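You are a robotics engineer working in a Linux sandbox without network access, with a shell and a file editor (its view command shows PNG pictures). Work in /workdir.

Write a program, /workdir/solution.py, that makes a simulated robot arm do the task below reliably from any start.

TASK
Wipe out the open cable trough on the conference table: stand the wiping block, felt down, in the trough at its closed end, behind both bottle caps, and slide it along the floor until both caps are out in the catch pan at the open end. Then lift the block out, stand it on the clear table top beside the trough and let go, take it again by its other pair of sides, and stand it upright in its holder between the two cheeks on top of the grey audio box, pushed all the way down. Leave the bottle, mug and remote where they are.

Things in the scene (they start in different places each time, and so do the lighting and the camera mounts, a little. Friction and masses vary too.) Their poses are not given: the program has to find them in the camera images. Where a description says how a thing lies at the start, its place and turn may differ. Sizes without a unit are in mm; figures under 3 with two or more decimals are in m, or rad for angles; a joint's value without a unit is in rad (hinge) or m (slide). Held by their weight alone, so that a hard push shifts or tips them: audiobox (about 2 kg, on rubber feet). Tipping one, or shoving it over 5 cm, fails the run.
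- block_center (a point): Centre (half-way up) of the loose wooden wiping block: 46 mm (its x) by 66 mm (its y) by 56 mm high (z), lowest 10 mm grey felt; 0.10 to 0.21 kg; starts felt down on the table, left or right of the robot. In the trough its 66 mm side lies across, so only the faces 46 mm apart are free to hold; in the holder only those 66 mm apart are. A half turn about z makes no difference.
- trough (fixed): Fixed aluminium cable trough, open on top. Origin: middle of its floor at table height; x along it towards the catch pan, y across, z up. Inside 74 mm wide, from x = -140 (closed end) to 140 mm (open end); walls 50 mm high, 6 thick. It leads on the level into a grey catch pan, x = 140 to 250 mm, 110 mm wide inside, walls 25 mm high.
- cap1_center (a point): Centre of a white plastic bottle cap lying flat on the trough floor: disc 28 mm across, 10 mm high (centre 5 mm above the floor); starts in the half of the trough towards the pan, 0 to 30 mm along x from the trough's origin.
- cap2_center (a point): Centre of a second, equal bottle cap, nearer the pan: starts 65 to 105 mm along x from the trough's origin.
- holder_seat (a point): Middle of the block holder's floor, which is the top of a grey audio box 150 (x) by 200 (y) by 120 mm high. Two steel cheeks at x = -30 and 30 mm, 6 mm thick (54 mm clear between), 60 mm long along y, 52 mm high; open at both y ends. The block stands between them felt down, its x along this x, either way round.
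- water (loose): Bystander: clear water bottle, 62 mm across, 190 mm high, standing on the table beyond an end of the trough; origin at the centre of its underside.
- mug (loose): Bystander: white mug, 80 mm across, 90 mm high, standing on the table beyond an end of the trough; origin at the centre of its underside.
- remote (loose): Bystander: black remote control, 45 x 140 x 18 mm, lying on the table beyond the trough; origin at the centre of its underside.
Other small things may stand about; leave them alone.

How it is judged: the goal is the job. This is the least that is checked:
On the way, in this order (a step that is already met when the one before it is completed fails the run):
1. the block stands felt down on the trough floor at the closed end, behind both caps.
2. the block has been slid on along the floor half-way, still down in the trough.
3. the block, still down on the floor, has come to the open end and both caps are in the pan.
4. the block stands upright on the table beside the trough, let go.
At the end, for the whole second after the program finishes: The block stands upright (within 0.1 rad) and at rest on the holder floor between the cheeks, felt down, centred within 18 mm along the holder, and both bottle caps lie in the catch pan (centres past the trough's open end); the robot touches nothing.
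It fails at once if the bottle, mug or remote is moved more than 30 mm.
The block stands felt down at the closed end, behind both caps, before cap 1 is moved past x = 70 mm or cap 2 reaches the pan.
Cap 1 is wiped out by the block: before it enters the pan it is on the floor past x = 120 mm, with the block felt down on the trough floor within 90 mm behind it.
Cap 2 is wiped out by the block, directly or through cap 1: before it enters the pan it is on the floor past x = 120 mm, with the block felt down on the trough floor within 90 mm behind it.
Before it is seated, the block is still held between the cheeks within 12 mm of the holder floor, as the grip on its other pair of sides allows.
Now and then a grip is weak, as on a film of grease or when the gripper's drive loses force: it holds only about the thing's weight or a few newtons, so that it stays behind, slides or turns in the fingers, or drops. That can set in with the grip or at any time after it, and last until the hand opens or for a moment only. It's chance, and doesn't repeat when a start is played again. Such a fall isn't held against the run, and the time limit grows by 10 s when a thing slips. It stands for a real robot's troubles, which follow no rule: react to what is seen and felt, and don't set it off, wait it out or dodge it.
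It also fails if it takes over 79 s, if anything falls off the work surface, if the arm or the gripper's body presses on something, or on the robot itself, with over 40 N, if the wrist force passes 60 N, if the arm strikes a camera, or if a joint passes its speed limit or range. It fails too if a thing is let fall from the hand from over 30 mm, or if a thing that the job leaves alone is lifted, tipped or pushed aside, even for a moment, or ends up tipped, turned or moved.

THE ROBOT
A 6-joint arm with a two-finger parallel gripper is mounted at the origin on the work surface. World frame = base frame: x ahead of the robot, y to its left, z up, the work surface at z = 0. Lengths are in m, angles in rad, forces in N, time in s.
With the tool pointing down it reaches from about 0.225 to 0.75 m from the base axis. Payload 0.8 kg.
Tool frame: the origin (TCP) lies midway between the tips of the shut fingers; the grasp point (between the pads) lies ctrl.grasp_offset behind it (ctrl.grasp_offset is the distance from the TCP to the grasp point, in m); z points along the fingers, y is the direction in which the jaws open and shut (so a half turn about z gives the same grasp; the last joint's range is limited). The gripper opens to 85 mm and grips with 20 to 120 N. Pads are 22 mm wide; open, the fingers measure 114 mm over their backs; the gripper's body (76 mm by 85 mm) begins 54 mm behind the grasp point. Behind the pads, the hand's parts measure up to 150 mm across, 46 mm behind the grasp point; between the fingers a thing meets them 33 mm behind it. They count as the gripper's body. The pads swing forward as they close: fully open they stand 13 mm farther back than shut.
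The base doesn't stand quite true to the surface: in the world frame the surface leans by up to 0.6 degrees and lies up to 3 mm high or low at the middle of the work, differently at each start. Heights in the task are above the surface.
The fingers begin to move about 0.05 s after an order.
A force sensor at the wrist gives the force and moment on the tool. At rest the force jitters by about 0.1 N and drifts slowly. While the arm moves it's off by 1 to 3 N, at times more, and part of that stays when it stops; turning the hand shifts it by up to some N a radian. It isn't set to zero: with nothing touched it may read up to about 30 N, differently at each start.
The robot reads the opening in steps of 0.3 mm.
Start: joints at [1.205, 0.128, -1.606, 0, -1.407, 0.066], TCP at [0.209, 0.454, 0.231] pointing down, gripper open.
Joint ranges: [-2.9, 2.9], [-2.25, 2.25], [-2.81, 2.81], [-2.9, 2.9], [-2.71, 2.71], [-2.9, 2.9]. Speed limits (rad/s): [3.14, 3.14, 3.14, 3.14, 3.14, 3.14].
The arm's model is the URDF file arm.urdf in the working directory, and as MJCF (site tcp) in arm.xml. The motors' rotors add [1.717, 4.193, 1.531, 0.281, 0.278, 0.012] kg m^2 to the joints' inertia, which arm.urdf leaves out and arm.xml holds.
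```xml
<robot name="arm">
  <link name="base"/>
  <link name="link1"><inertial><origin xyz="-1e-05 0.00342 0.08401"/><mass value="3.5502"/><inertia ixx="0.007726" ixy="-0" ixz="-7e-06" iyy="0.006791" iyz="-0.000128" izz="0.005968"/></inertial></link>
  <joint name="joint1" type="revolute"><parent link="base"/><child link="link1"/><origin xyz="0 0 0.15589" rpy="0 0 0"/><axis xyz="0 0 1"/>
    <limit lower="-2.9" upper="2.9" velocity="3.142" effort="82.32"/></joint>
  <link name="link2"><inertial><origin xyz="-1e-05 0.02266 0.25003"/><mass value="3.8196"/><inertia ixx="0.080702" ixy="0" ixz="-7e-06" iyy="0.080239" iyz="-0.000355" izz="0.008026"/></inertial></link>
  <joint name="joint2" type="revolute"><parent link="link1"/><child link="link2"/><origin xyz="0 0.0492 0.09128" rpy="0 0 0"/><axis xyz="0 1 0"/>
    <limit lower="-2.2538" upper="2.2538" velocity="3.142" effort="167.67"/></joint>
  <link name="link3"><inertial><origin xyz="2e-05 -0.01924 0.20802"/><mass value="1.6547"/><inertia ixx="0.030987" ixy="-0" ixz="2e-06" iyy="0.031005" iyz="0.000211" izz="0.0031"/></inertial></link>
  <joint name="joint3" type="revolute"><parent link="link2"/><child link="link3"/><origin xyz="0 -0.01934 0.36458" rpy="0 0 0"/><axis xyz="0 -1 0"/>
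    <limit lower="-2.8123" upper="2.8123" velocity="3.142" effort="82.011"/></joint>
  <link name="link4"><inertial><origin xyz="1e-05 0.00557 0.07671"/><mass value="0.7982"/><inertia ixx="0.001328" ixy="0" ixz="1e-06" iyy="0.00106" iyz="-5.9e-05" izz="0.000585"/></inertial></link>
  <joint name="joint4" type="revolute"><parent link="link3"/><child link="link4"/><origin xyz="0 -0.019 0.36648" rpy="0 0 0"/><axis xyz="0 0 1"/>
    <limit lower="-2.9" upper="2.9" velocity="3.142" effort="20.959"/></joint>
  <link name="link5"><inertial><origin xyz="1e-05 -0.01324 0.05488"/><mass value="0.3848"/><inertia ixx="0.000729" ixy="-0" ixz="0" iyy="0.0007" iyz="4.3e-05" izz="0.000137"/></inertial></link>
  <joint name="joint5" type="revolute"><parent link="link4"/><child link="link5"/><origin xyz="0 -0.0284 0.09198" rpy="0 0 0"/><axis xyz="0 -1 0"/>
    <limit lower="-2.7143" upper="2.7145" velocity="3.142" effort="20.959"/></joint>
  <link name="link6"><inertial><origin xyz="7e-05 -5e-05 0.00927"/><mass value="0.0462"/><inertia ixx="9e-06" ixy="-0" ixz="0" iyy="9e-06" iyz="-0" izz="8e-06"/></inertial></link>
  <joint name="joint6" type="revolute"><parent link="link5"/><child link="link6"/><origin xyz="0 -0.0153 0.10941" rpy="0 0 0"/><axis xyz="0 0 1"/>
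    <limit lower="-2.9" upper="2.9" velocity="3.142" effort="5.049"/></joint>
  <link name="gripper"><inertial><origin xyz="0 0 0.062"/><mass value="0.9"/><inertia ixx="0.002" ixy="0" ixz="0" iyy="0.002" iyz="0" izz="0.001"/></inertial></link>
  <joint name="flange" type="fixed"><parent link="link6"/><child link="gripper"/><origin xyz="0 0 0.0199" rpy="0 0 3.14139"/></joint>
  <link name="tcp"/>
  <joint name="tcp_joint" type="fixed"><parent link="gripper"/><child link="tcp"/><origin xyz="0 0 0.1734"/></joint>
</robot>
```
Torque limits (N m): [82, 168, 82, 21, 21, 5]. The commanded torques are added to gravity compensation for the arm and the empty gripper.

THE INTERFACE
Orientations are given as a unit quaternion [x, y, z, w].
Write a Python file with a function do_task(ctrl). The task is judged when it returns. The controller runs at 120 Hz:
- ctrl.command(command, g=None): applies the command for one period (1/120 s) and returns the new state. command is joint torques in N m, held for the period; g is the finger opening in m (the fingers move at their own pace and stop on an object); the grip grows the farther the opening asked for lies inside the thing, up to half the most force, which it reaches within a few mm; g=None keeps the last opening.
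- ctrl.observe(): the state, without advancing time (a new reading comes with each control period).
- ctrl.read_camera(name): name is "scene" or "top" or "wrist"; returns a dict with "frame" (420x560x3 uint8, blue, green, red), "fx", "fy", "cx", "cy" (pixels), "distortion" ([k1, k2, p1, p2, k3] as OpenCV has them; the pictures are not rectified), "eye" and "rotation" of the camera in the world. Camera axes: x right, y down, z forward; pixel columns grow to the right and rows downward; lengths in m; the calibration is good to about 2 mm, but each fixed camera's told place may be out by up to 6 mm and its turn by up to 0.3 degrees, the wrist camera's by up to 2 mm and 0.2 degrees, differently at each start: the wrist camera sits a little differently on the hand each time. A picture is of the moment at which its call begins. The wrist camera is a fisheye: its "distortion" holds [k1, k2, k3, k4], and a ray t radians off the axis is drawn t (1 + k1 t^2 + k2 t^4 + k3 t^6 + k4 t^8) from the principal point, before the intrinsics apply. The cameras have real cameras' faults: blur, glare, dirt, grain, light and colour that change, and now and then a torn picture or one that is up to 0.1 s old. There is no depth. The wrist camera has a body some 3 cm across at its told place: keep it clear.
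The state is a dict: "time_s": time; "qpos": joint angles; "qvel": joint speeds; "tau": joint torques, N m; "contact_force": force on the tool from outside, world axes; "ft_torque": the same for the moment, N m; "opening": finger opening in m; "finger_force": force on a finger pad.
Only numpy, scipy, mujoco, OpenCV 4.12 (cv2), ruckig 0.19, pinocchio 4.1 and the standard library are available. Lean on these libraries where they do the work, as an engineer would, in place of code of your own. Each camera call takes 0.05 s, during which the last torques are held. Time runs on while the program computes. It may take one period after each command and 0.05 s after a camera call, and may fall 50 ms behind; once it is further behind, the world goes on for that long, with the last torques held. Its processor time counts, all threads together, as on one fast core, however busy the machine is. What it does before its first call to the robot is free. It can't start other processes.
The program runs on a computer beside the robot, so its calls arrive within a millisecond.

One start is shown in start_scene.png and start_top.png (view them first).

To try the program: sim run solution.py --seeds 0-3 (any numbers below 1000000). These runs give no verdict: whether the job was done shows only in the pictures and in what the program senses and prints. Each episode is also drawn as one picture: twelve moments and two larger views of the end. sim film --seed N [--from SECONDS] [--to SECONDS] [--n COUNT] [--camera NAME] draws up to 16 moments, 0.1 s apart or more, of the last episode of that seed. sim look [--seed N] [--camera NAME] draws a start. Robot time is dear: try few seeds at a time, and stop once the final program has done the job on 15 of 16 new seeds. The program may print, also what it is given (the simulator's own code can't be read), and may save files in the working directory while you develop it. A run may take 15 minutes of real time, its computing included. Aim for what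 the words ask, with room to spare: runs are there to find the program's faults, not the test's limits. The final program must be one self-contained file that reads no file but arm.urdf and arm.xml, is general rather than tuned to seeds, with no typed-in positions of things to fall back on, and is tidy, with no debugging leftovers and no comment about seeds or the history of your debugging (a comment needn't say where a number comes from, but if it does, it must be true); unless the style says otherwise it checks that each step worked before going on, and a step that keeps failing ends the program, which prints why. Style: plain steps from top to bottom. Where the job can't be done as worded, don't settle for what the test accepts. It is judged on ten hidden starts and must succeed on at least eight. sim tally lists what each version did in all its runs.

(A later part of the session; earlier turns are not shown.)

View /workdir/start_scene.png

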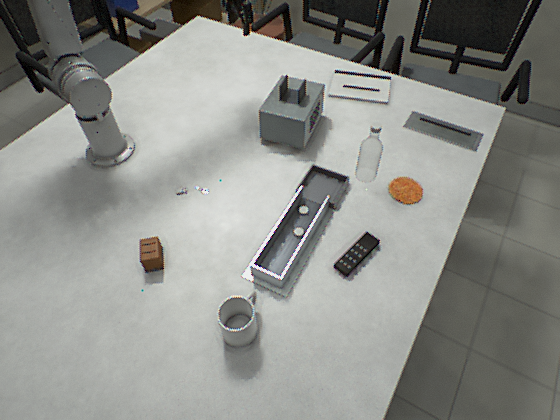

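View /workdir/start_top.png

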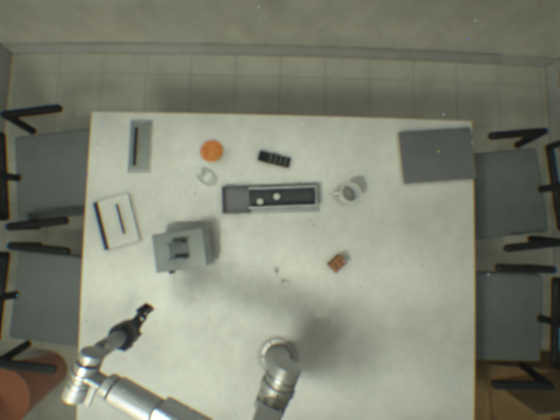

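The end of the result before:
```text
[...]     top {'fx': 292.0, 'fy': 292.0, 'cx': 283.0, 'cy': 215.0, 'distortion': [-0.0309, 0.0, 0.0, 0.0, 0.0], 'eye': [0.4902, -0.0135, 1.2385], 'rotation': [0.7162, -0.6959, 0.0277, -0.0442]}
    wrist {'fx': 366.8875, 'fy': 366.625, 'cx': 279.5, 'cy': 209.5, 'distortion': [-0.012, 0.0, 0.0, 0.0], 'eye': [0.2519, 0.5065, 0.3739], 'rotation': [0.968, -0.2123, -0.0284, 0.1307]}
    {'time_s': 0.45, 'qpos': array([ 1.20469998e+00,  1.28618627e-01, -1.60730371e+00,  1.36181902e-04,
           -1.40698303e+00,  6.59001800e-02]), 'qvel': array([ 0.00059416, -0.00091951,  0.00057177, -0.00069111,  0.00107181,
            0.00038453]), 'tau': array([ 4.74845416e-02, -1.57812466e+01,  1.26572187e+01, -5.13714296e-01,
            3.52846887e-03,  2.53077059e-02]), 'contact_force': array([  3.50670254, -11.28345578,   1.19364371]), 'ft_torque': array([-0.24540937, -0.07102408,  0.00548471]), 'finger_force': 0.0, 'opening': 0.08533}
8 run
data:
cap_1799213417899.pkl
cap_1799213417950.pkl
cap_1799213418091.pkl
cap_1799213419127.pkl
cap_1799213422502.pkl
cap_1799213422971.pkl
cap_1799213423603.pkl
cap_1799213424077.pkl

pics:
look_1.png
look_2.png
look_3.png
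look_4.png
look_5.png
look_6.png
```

```bash
cd /workdir; cat > dev/mont.py <<'E'
import pickle,glob,cv2,numpy as np
fs=sorted(glob.glob('data/cap_*'))
D=[pickle.load(open(f,'rb')) for f in fs]
for n in ['scene','top']:
    ims=[d[n][0]['frame'] for d in D]
    if n=='top': ims=[cv2.resize(i[90:370,90:463],(560,420),interpolation=cv2.INTER_CUBIC) for i in ims]
    ims.append(ims[0]*0)
    cv2.imwrite(f'pics/m_{n}.png',np.vstack([np.hstack(ims[i*3:i*3+3]) for i in range(3)]))
E
python dev/mont.py
```

View /workdir/pics/m_scene.png

View /workdir/pics/m_top.png

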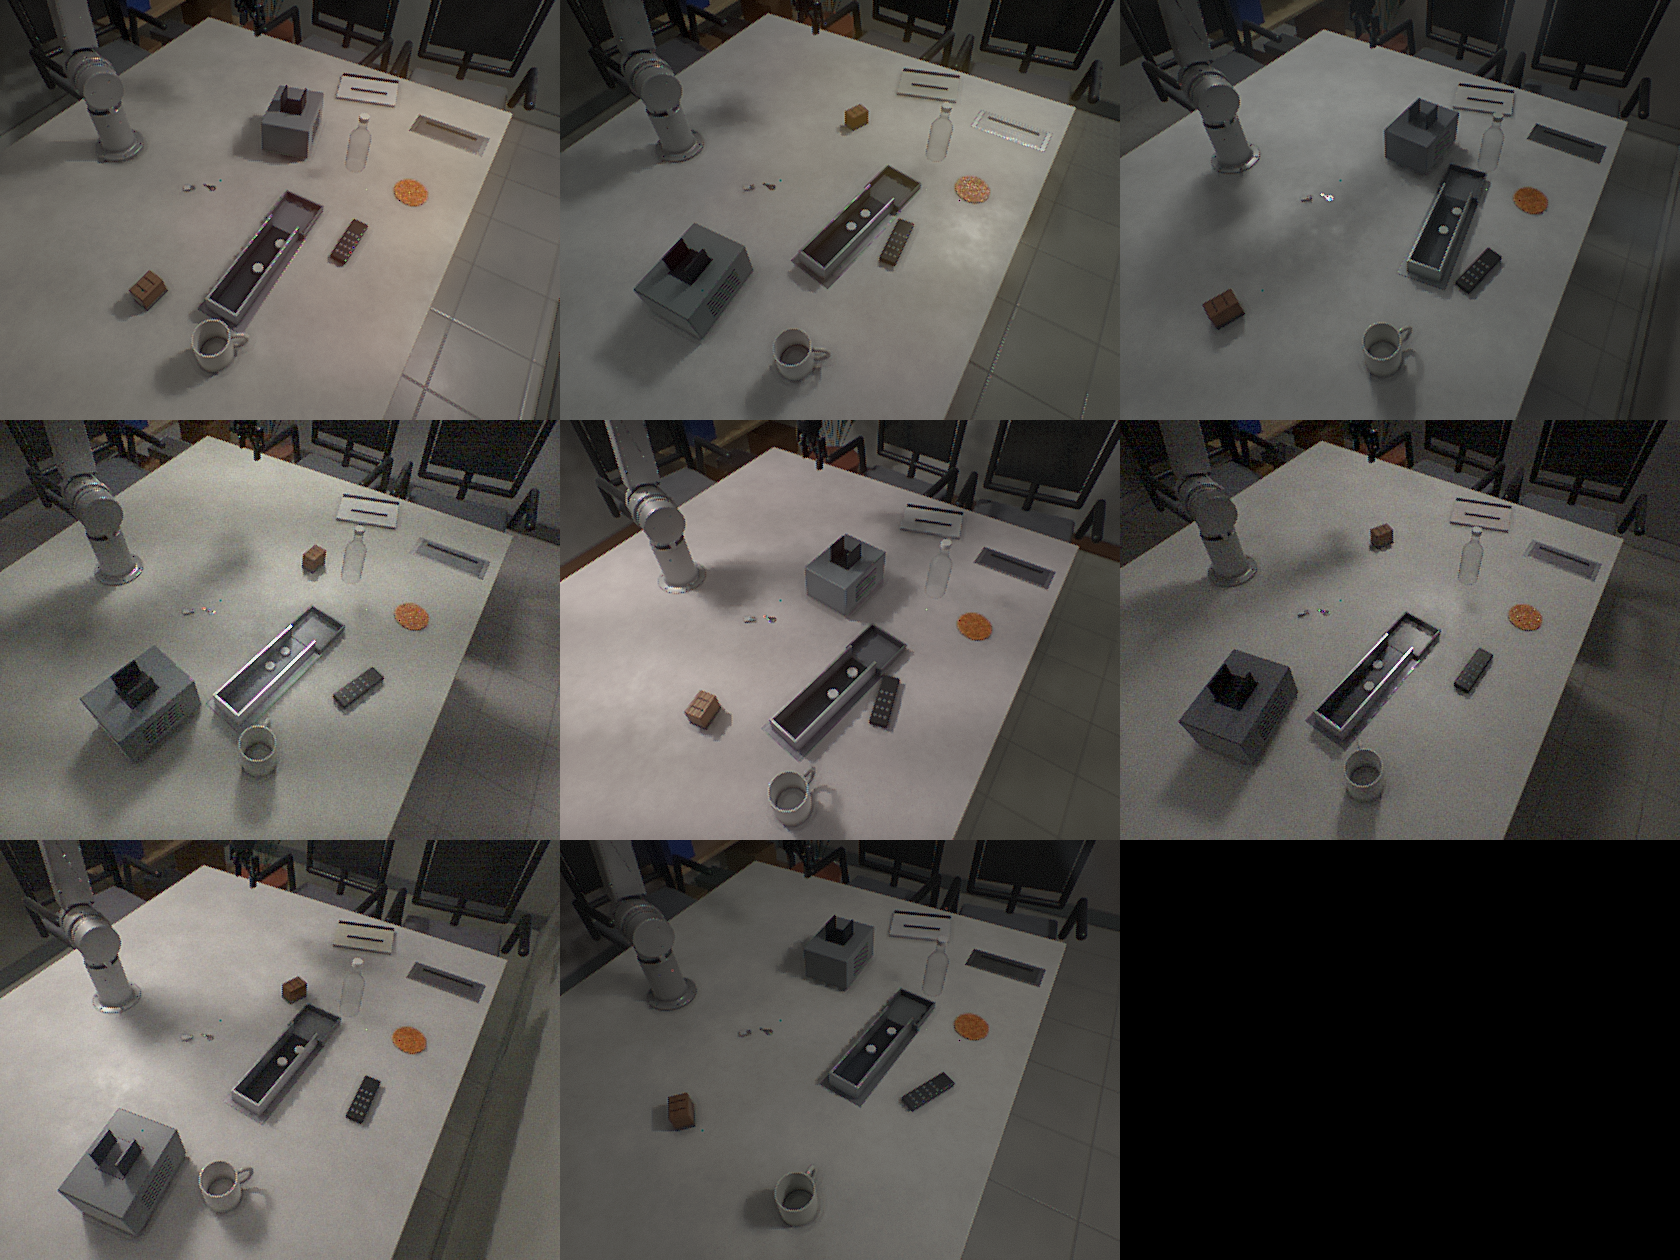

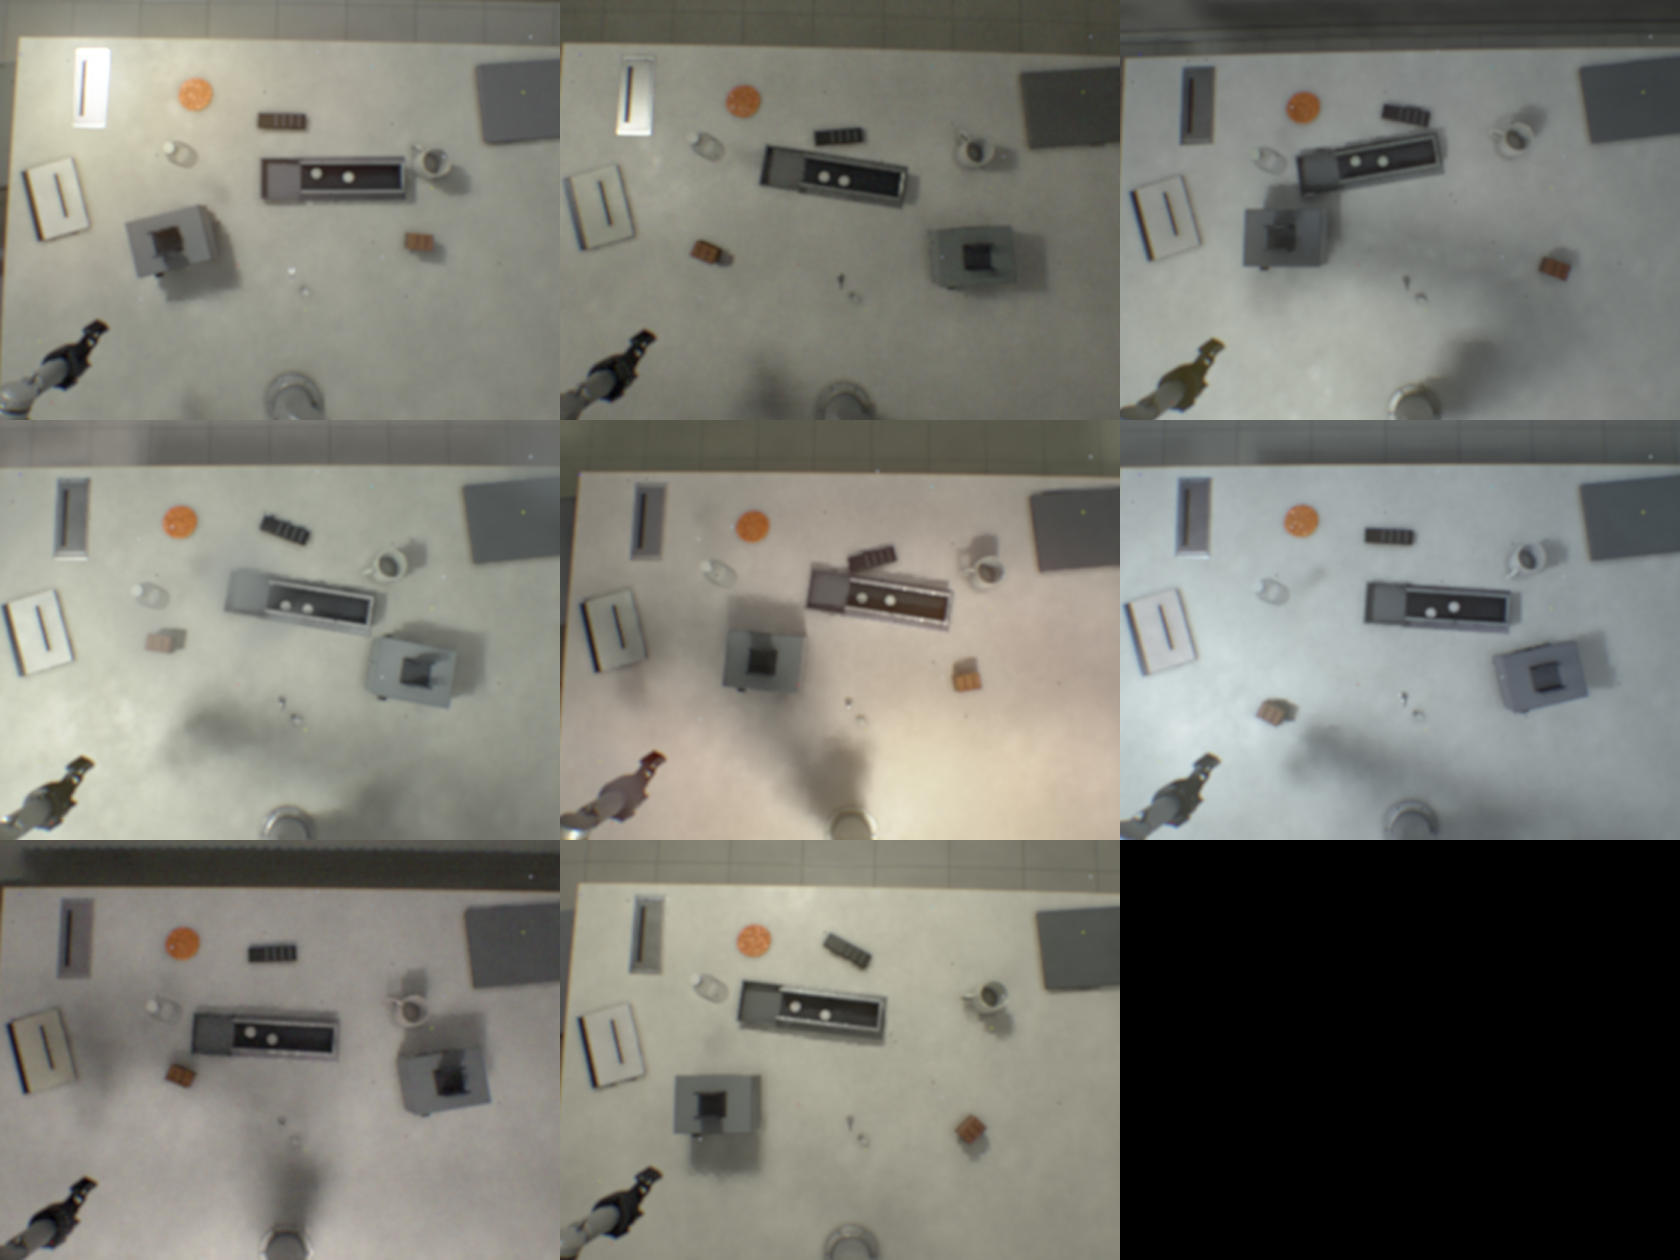

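```bash
cd /workdir; cat > dev/t0.py <<'E'
import pickle,glob,cv2,numpy as np,mujoco
from scipy.spatial.transform import Rotation as Rot
fs=sorted(glob.glob('data/cap_*'))
D=[pickle.load(open(f,'rb')) for f in fs]
m=mujoco.MjModel.from_xml_path('arm.xml');d=mujoco.MjData(m)
d.qpos[:]=D[0]['s']['qpos'];mujoco.mj_forward(m,d)
p=d.site_xpos[0];R=d.site_xmat[0].reshape(3,3);w=D[0]['wrist'][0]
np.set_printoptions(precision=4,suppress=True)
print(p,R,R.T@(w['eye']-p),R.T@Rot.from_quat(w['rotation']).as_matrix(),sep='\n')
def proj(c,P):
    X=(P-c['eye'])@Rot.from_quat(c['rotation']).as_matrix()
    u=X[...,:2]/X[...,2:];r2=(u**2).sum(-1,keepdims=True)
    return (u*(1+c['distortion'][0]*r2)*[c['fx'],c['fy']]+[c['cx'],c['cy']]).astype(np.float32)
xs=np.arange(0.85,0.15,-0.0015);ys=np.arange(0.55,-0.55,-0.0015)
P=np.stack(np.broadcast_arrays(xs[:,None],ys[None],0.0),-1)
out=[]
for k in [0,3,5]:
    out.append(np.hstack([cv2.remap(np.mean([f['frame'] for f in D[k][n]],0).astype(np.uint8),proj(D[k][n][0],P),None,cv2.INTER_CUBIC) for n in ['top','scene']]))
cv2.imwrite('pics/bev.png',np.vstack(out))
E
python dev/t0.py
```

View /workdir/pics/bev.png

```text
[0.2091 0.4538 0.2307]
[[ 0.4185  0.9082 -0.0006]
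 [ 0.9082 -0.4185 -0.0012]
 [-0.0013 -0.     -1.    ]]
[ 0.0655  0.0168 -0.1433]
[[ 0.     -0.9645 -0.2639]
 [ 1.     -0.0002  0.0006]
 [-0.0007 -0.2639  0.9645]]
```

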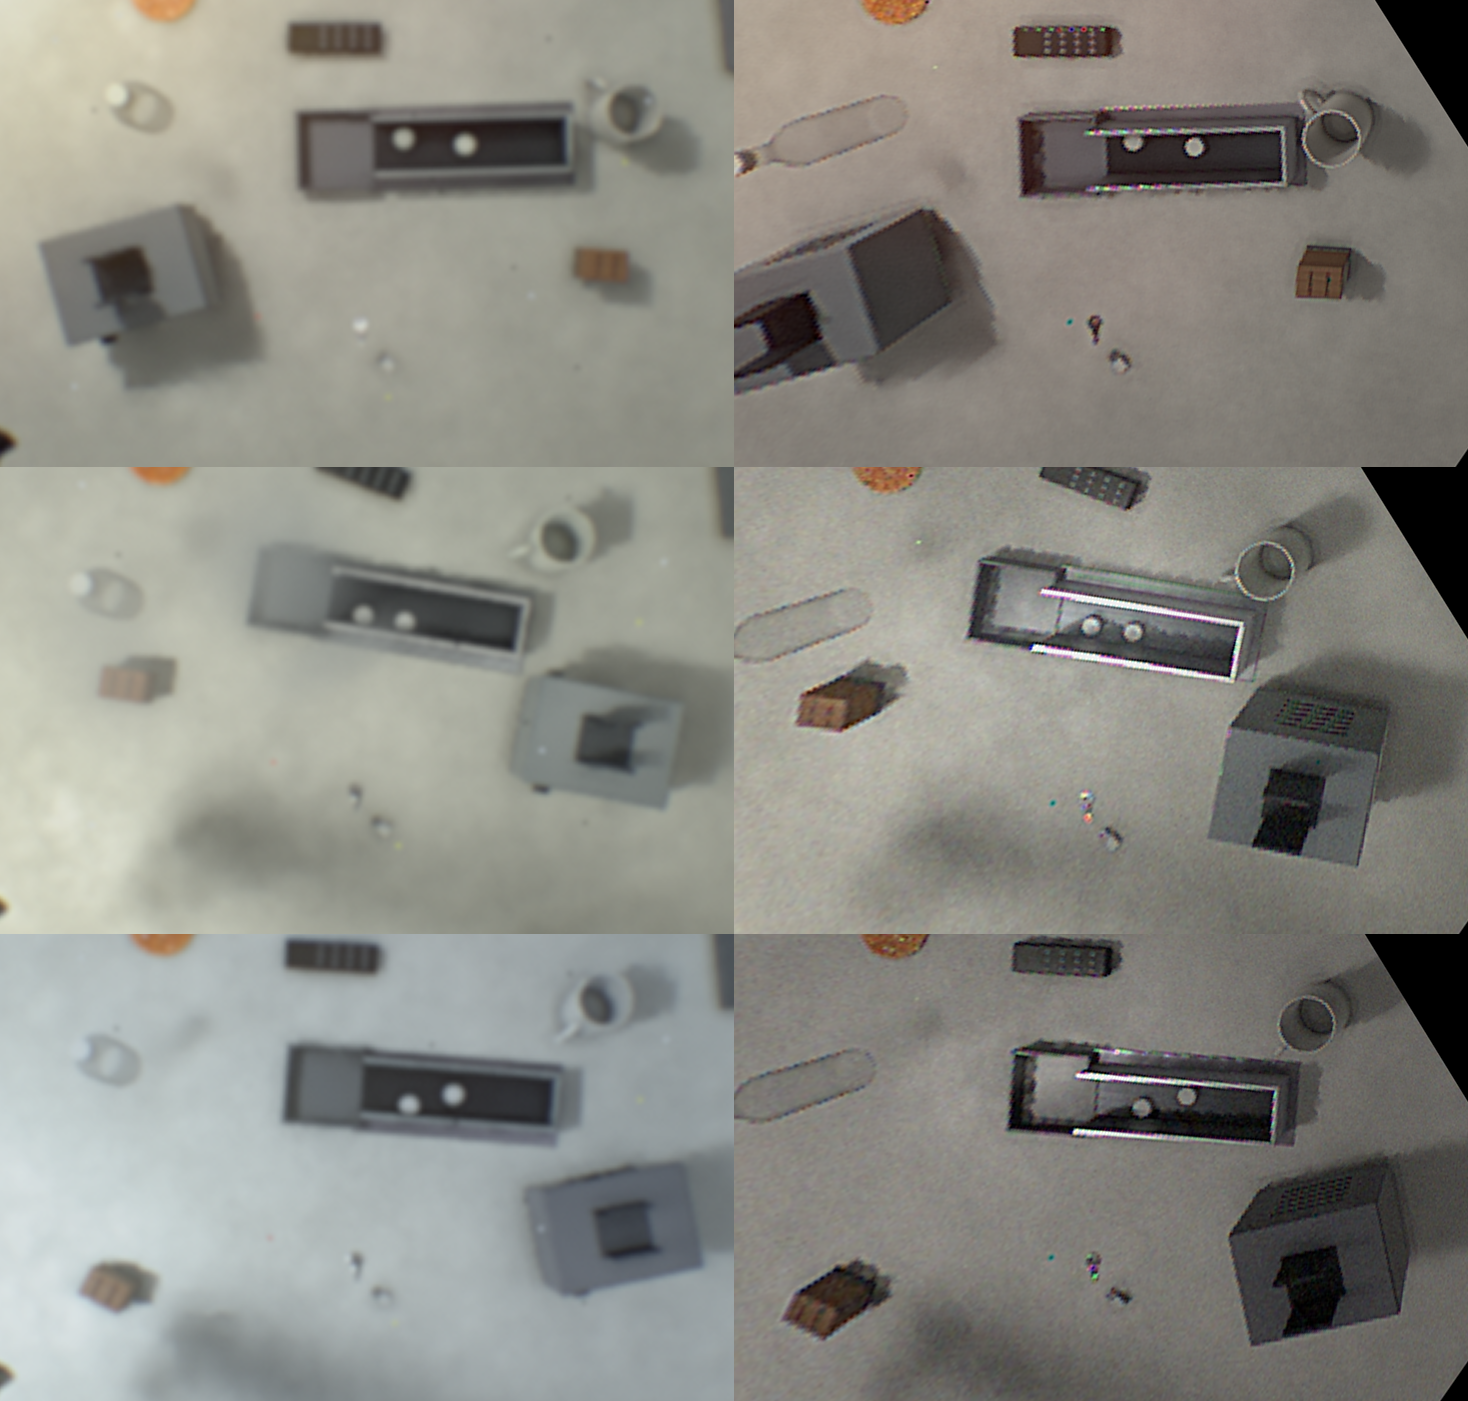

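```bash
cd /workdir; cat > dev/base.py <<'E'
import cv2
import mujoco
import numpy as np
from scipy.spatial.transform import Rotation

cv2.setNumThreads(1)
DT = 1 / 120
UP = np.array([0.0, 0.0, 1.0])

def rot_z(angle):
    c, s = np.cos(angle), np.sin(angle)
    return np.array([[c, -s, 0], [s, c, 0], [0, 0, 1.0]])

def down(yaw):
    return rot_z(yaw) @ np.diag([1.0, -1.0, -1.0])

class View:
    def __init__(self, name, shot):
        self.fisheye = name == "wrist"
        self.image = shot["frame"].astype(np.float32)
        self.eye = np.array(shot["eye"], float)
        self.R = Rotation.from_quat(shot["rotation"]).as_matrix()
        self.focal = np.array([shot["fx"], shot["fy"]])
        self.centre = np.array([shot["cx"], shot["cy"]])
        self.k = np.array(shot["distortion"], float)

    def project(self, points):
        local = (points - self.eye) @ self.R
        xy = local[..., :2] / np.maximum(local[..., 2:], 1e-3)
        r = np.sqrt(xy[..., :1] ** 2 + xy[..., 1:] ** 2) + 1e-9
        t = np.arctan(r) if self.fisheye else r
        return xy * (t / r * (1 + self.k[0] * t**2 + self.k[1] * t**4)) * self.focal + self.centre

    def sample(self, image, points):
        return cv2.remap(image, self.project(points).astype(np.float32), None, cv2.INTER_LINEAR, borderMode=cv2.BORDER_REPLICATE)

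CELL = 0.004
GRID = np.stack(np.meshgrid(np.arange(0.0, 0.9, CELL), np.arange(-0.7, 0.7, CELL), [0.0], indexing="ij"), -1)[:, :, 0]
MARGIN = 0.0
RADIUS = np.hypot(GRID[..., 0], GRID[..., 1])
IN_REACH = (RADIUS > 0.2) & (RADIUS < 0.75)

def edge_field(views, height):
    field = 0
    for view in views:
        grey = np.log(view.image.mean(2) + 8)
        plan = cv2.GaussianBlur(view.sample(cv2.GaussianBlur(grey,(0,0),0.7), GRID + height * UP), (0, 0), 0.7)
        gx, gy = np.gradient(plan)
        g = (gx + 1j * gy) ** 2
        field = field + g / (np.abs(g) + 0.04 ** 2)
    return field.astype(np.complex64)

def search_outline(views, outline, turn):
    """outline: (x0,x1,y0,y1,z) axis-parallel"""
    fields = {z: edge_field(views, z) for z in {line[4] for line in outline}}
    pad = 70
    fields = {z: np.pad(f, pad) for z, f in fields.items()}
    h, w = RADIUS.shape
    best = (-np.inf, None)
    allb=[]
    for yaw in np.arange(0, turn, np.radians(3)):
        across_x = {z: f.real * np.float32(np.cos(2 * yaw)) + f.imag * np.float32(np.sin(2 * yaw)) for z, f in fields.items()}
        total, count = np.zeros((h, w), np.float32), 0
        for x0, x1, y0, y1, z in outline:
            n = int(np.hypot(x1 - x0, y1 - y0) / 0.016) + 1
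            cells = np.rint(np.linspace([x0, y0], [x1, y1], n) @ rot_z(yaw)[:2, :2].T / CELL).astype(int) + pad
            add = np.add if x0 == x1 else np.subtract
            for i, j in cells:
                add(total, across_x[z][i:i + h, j:j + w], out=total)
            count += n
        total[~IN_REACH] = -np.inf
        cell = np.unravel_index(np.argmax(total), total.shape)
        allb.append((total[cell] / count / len(views), *GRID[cell][:2], yaw))
    allb=np.array(allb)
    b=allb[np.argmax(allb[:,0])]
    far=(np.hypot(*(allb[:,1:3]-b[1:3]).T)>0.03)|(np.abs(np.sin((allb[:,3]-b[3])*np.pi/turn))>0.2)
    return b, allb[far,0].max()

TROUGH_OUTLINE = [(-0.14, 0.14, y, y, 0.05) for y in (-0.037, 0.037)] + [(-0.14, -0.14, -0.035, 0.035, 0.05)]*2 + \
    [(0.145, 0.25, y, y, 0.025) for y in (-0.058, 0.058)] + [(0.253, 0.253, -0.055, 0.055, 0.025)]*2
BOX_OUTLINE = [(-0.07, 0.07, y, y, 0.12) for y in (-0.1, 0.1)] + [(x, x, -0.095, 0.095, 0.12) for x in (-0.075, 0.075)]

def redness(image):
    b, g, r = cv2.split(cv2.GaussianBlur(image, (0, 0), 1.0) + 6)
    return np.log(r) - 0.5 * np.log(g * b)

def search_block(views):
    score = []
    for view in views:
        plan = view.sample(redness(view.image), GRID + 0.04 * UP)
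        ring = np.zeros((41, 41), np.float32); cv2.circle(ring, (20, 20), 18, 1, 3)
        score.append(cv2.blur(plan, (9, 9)) - cv2.filter2D(plan, -1, ring / ring.sum()))
    s = np.sqrt(np.prod(np.maximum(score, 0.005), 0)) * IN_REACH
    cell = np.unravel_index(np.argmax(s), s.shape)
    far = np.linalg.norm(GRID-GRID[cell],axis=-1)>0.08
    return GRID[cell], s[cell], s[far].max()

class Arm:
    def __init__(self, ctrl):
        self.ctrl = ctrl
        self.model = mujoco.MjModel.from_xml_path("arm.xml")
        self.model.opt.gravity[:] = 0
        self.data = mujoco.MjData(self.model)
        self.state = ctrl.observe()
        self.q = self.state["qpos"].copy()
        self.dq = np.zeros(6)
        self.integral = np.zeros(6)
        self.p, R, _ = self.kinematics(self.q)
        self.yaw = np.arctan2(R[1, 0], R[0, 0])
        self.opening = 0.085
        self.log=[]

    def kinematics(self, q):
        self.data.qpos[:] = q
        mujoco.mj_kinematics(self.model, self.data)
        mujoco.mj_comPos(self.model, self.data)
        J = np.zeros((6, 6))
        mujoco.mj_jacSite(self.model, self.data, J[:3], J[3:], 0)
        return self.data.site_xpos[0].copy(), self.data.site_xmat[0].reshape(3, 3).copy(), J

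    def step(self, p, R):
        q = self.q
        for _ in range(2):
            p0, R0, J = self.kinematics(q)
            q = q + np.linalg.solve(J, np.r_[p - p0, cv2.Rodrigues(R @ R0.T)[0].ravel()])
        dq = (q - self.q) / DT
        ddq = (dq - self.dq) / DT
        e = self.q - self.state["qpos"]
        de = self.dq - self.state["qvel"]
        W = 30.0
        self.integral += e * DT * W * W * 6
        self.data.qpos[:] = self.state["qpos"]; self.data.qvel[:] = self.dq
        mujoco.mj_forward(self.model, self.data)
        M = np.zeros((6, 6)); mujoco.mj_fullM(self.model, M, self.data.qM)
        tau = M @ (ddq + W * W * e + 1.6 * W * de + self.integral) + self.data.qfrc_bias
        self.hold = M @ self.integral
        self.log.append(np.r_[self.state['time_s'], self.q, self.dq, ddq, self.state['qpos'], self.state['qvel'], tau, self.state['contact_force'], self.state['ft_torque'], self.state['opening'], self.state['finger_force']])
        self.q, self.dq = q, dq
        self.state = self.ctrl.command(tau, self.opening)

    def move(self, p, yaw, speed=0.5):
        p0, yaw0 = self.p, self.yaw
        d = np.linalg.norm(p - p0)
        T = max(1.875 * d / speed, np.sqrt(5.8 * d / 2.0), abs(yaw - yaw0) * 1.875 / 1.8, 0.2)
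        for t in np.linspace(0, 1, int(T / DT) + 1)[1:]:
            s = t**3 * (10 - 15 * t + 6 * t * t)
            self.step(p0 + s * (p - p0), down(yaw0 + s * (yaw - yaw0)))
        self.p, self.yaw = np.array(p), yaw

    def wait(self, T):
        for _ in range(int(T / DT)):
            self.step(self.p, down(self.yaw))
E
cat > dev/t1.py <<'E'
import sys,pickle,glob,time;sys.path.insert(0,'dev')
from base import *
np.set_printoptions(precision=3,suppress=True)
print(mujoco.__version__, mujoco.mj_fullM.__doc__)
for f in sorted(glob.glob('data/cap_*')):
    d=pickle.load(open(f,'rb'));v=[View(n,d[n][0]) for n in ['top','scene']]
    t=time.process_time()
    print(*search_outline(v,TROUGH_OUTLINE,2*np.pi),*search_outline(v,BOX_OUTLINE,np.pi),*search_block(v),round(time.process_time()-t,2))
E
python dev/t1.py
```

```text
3.10.0 mj_fullM(m: mujoco._structs.MjModel, d: mujoco._structs.MjData, dst: typing.Annotated[numpy.typing.NDArray[numpy.float64], "[m, n]", "flags.writeable", "flags.c_contiguous"]) -> None

Convert sparse inertia matrix into full (i.e. dense) matrix.

[ 0.717  0.632 -0.148  1.571] 0.5575246810913086 [0.559 0.448 0.332 0.314] 0.32165399193763733 [ 0.456 -0.332  0.   ] 0.3444099 0.12224773 0.43
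[ 0.742  0.644 -0.008  1.414] 0.6008825302124023 [ 0.486  0.436 -0.336  0.052] 0.3086705803871155 [0.436 0.376 0.   ] 0.47662714 0.10362682 0.39
[0.616 0.7   0.056 1.728] 0.45257383584976196 [0.513 0.488 0.332 3.089] 0.37477800250053406 [ 0.384 -0.388  0.   ] 0.40353137 0.036427006 0.38
[ 0.623  0.624 -0.08   1.414] 0.45088663697242737 [ 0.432  0.436 -0.324  2.985] 0.27767831087112427 [0.524 0.364 0.   ] 0.17502217 0.043416172 0.37
[ 0.738  0.64  -0.116  1.414] 0.5824311375617981 [0.506 0.468 0.24  3.037] 0.3153253197669983 [ 0.424 -0.3    0.   ] 0.30644345 0.15491448 0.37
[ 0.732  0.608 -0.132  1.518] 0.5799362659454346 [ 0.613  0.42  -0.348  0.209] 0.3616737723350525 [0.324 0.368 0.   ] 0.2668724 0.07477729 0.37
[0.713 0.592 0.016 1.518] 0.5521508455276489 [ 0.545  0.484 -0.416  0.209] 0.46000003814697266 [0.484 0.284 0.   ] 0.4667673 0.043085244 0.37
[0.7   0.664 0.084 1.466] 0.5799182653427124 [0.499 0.4   0.364 0.052] 0.2714846134185791 [ 0.348 -0.316  0.   ] 0.40142888 0.035979606 0.35
```

```bash
cd /workdir; sed -i 's/mujoco.mj_fullM(self.model, M, self.data.qM)/mujoco.mj_fullM(self.model, self.data, M)/' dev/base.py
cat dev/base.py > dev/survey.py; cat >> dev/survey.py <<'E'

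import pickle,time
def near(yaw, ref, period=np.pi):
    return yaw + period*np.round((ref-yaw)/period)
def do_task(ctrl):
    arm=Arm(ctrl)
    shots={n:ctrl.read_camera(n) for n in ['top','scene']}
    v=[View(n,s) for n,s in shots.items()]
    tr=search_outline(v,TROUGH_OUTLINE,2*np.pi)[0][1:]
    bx=search_outline(v,BOX_OUTLINE,np.pi)[0][1:]
    bl=search_block(v)[0]
    arm.state=ctrl.observe()
    print(arm.state['time_s'],tr,bx,bl)
    out=dict(fixed=shots,tr=tr,bx=bx,bl=bl,w=[])
    def look(tag,xy,z,yaw,off):
        p=np.r_[xy[:2],z]-rot_z(yaw)@[off,0,0]
        arm.move(p,yaw); arm.wait(0.25)
        out['w'].append((tag,ctrl.read_camera('wrist'),ctrl.observe())); arm.state=ctrl.observe()
    arm.move(arm.p+0.03*UP,arm.yaw)
    yb=near(bx[2],0)
    look('box',bx,0.26,yb,0.04)
    look('box',bx,0.22,yb,0.0)
    look('box',bx,0.26,yb+np.pi/2*np.sign(bx[1]),0.04)
    yt=near(tr[2]+np.pi/2,0)
    look('trough',tr[:2]+(rot_z(tr[2])@[0.03,0,0])[:2],0.24,yt,0.03)
    look('trough',tr[:2]+(rot_z(tr[2])@[-0.05,0,0])[:2],0.12,yt,0.04)
    look('trough',tr[:2]+(rot_z(tr[2])@[0.1,0,0])[:2],0.12,yt,0.04)
    look('block',bl,0.23,0,0.03)
    look('block',bl,0.12,0,0.03)
    look('block',bl,0.09,-np.sign(bl[1])*1.3,0.0)
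    out['log']=np.array(arm.log)
    pickle.dump(out,open('data/sv_%d.pkl'%(time.time()*1000),'wb'))
E
sim run dev/survey.py --seeds 0-3
cat > dev/m2.py <<'E'
import pickle,glob,cv2,numpy as np
for k,f in enumerate(sorted(glob.glob('data/sv_*'))):
    d=pickle.load(open(f,'rb'));ims=[w[1]['frame'] for w in d['w']]
    cv2.imwrite(f'pics/sv{k}.png',np.vstack([np.hstack(ims[i*3:i*3+3]) for i in range(3)]))
    L=d['log'];e=L[:,1:7]-L[:,19:25]
    print(np.abs(e).max(0).round(5),e.std(0).round(5),L[-1,0])
E
python dev/m2.py
```

```text
seed 0: ran (15.97 s, 0.34 s of it while the program computed)
  peaks (forces smoothed over 0.04 s; joint_speed as a share of its limit): {'wrist_N': 3.51, 'joint_speed': 0.59}
  printed:
    0.4417 [ 0.624      -0.08        1.41371669] [ 0.436      -0.328       2.93215314] [0.524 0.348 0.   ]
seed 1: ran (14.97 s, 0.37 s of it while the program computed)
  peaks (forces smoothed over 0.04 s; joint_speed as a share of its limit): {'wrist_N': 3.53, 'joint_speed': 0.58}
  printed:
    0.4667 [0.7        0.056      1.72787596] [0.488      0.332      3.08923278] [ 0.384 -0.388  0.   ]
seed 2: ran (15.78 s, 0.35 s of it while the program computed)
  peaks (forces smoothed over 0.04 s; joint_speed as a share of its limit): {'wrist_N': 3.54, 'joint_speed': 0.58}
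  printed:
    0.45 [ 0.644      -0.008       1.41371669] [ 0.436      -0.332       0.10471976] [0.436 0.376 0.   ]
seed 3: ran (14.12 s, 0.33 s of it while the program computed)
  peaks (forces smoothed over 0.04 s; joint_speed as a share of its limit): {'wrist_N': 3.52, 'joint_speed': 0.59}
  printed:
    0.4333 [ 0.632      -0.148       1.57079633] [0.448      0.332      0.31415927] [ 0.456 -0.332  0.   ]
seed 0 drawn, picture: /workdir/pics/film_12_0.png
seed 1 drawn, picture: /workdir/pics/film_12_1.png
seed 2 drawn, picture: /workdir/pics/film_12_2.png
seed 3 drawn, picture: /workdir/pics/film_12_3.png
4 run
[0.00122 0.00111 0.00178 0.00021 0.00282 0.00985] [0.00027 0.00026 0.00045 0.00011 0.00069 0.00309] 12.7667
[0.00116 0.00096 0.00201 0.00018 0.00289 0.00883] [2.30e-04 2.90e-04 4.80e-04 5.00e-05 6.90e-04 2.77e-03] 13.6167
[0.00128 0.00102 0.00211 0.00018 0.00287 0.00889] [2.60e-04 2.70e-04 4.60e-04 7.00e-05 6.90e-04 2.71e-03] 14.425
[0.00133 0.00103 0.00201 0.00018 0.00279 0.00893] [2.50e-04 2.70e-04 4.60e-04 7.00e-05 6.80e-04 2.73e-03] 14.6167
```

View /workdir/pics/sv0.png

View /workdir/pics/sv1.png

View /workdir/pics/sv3.png

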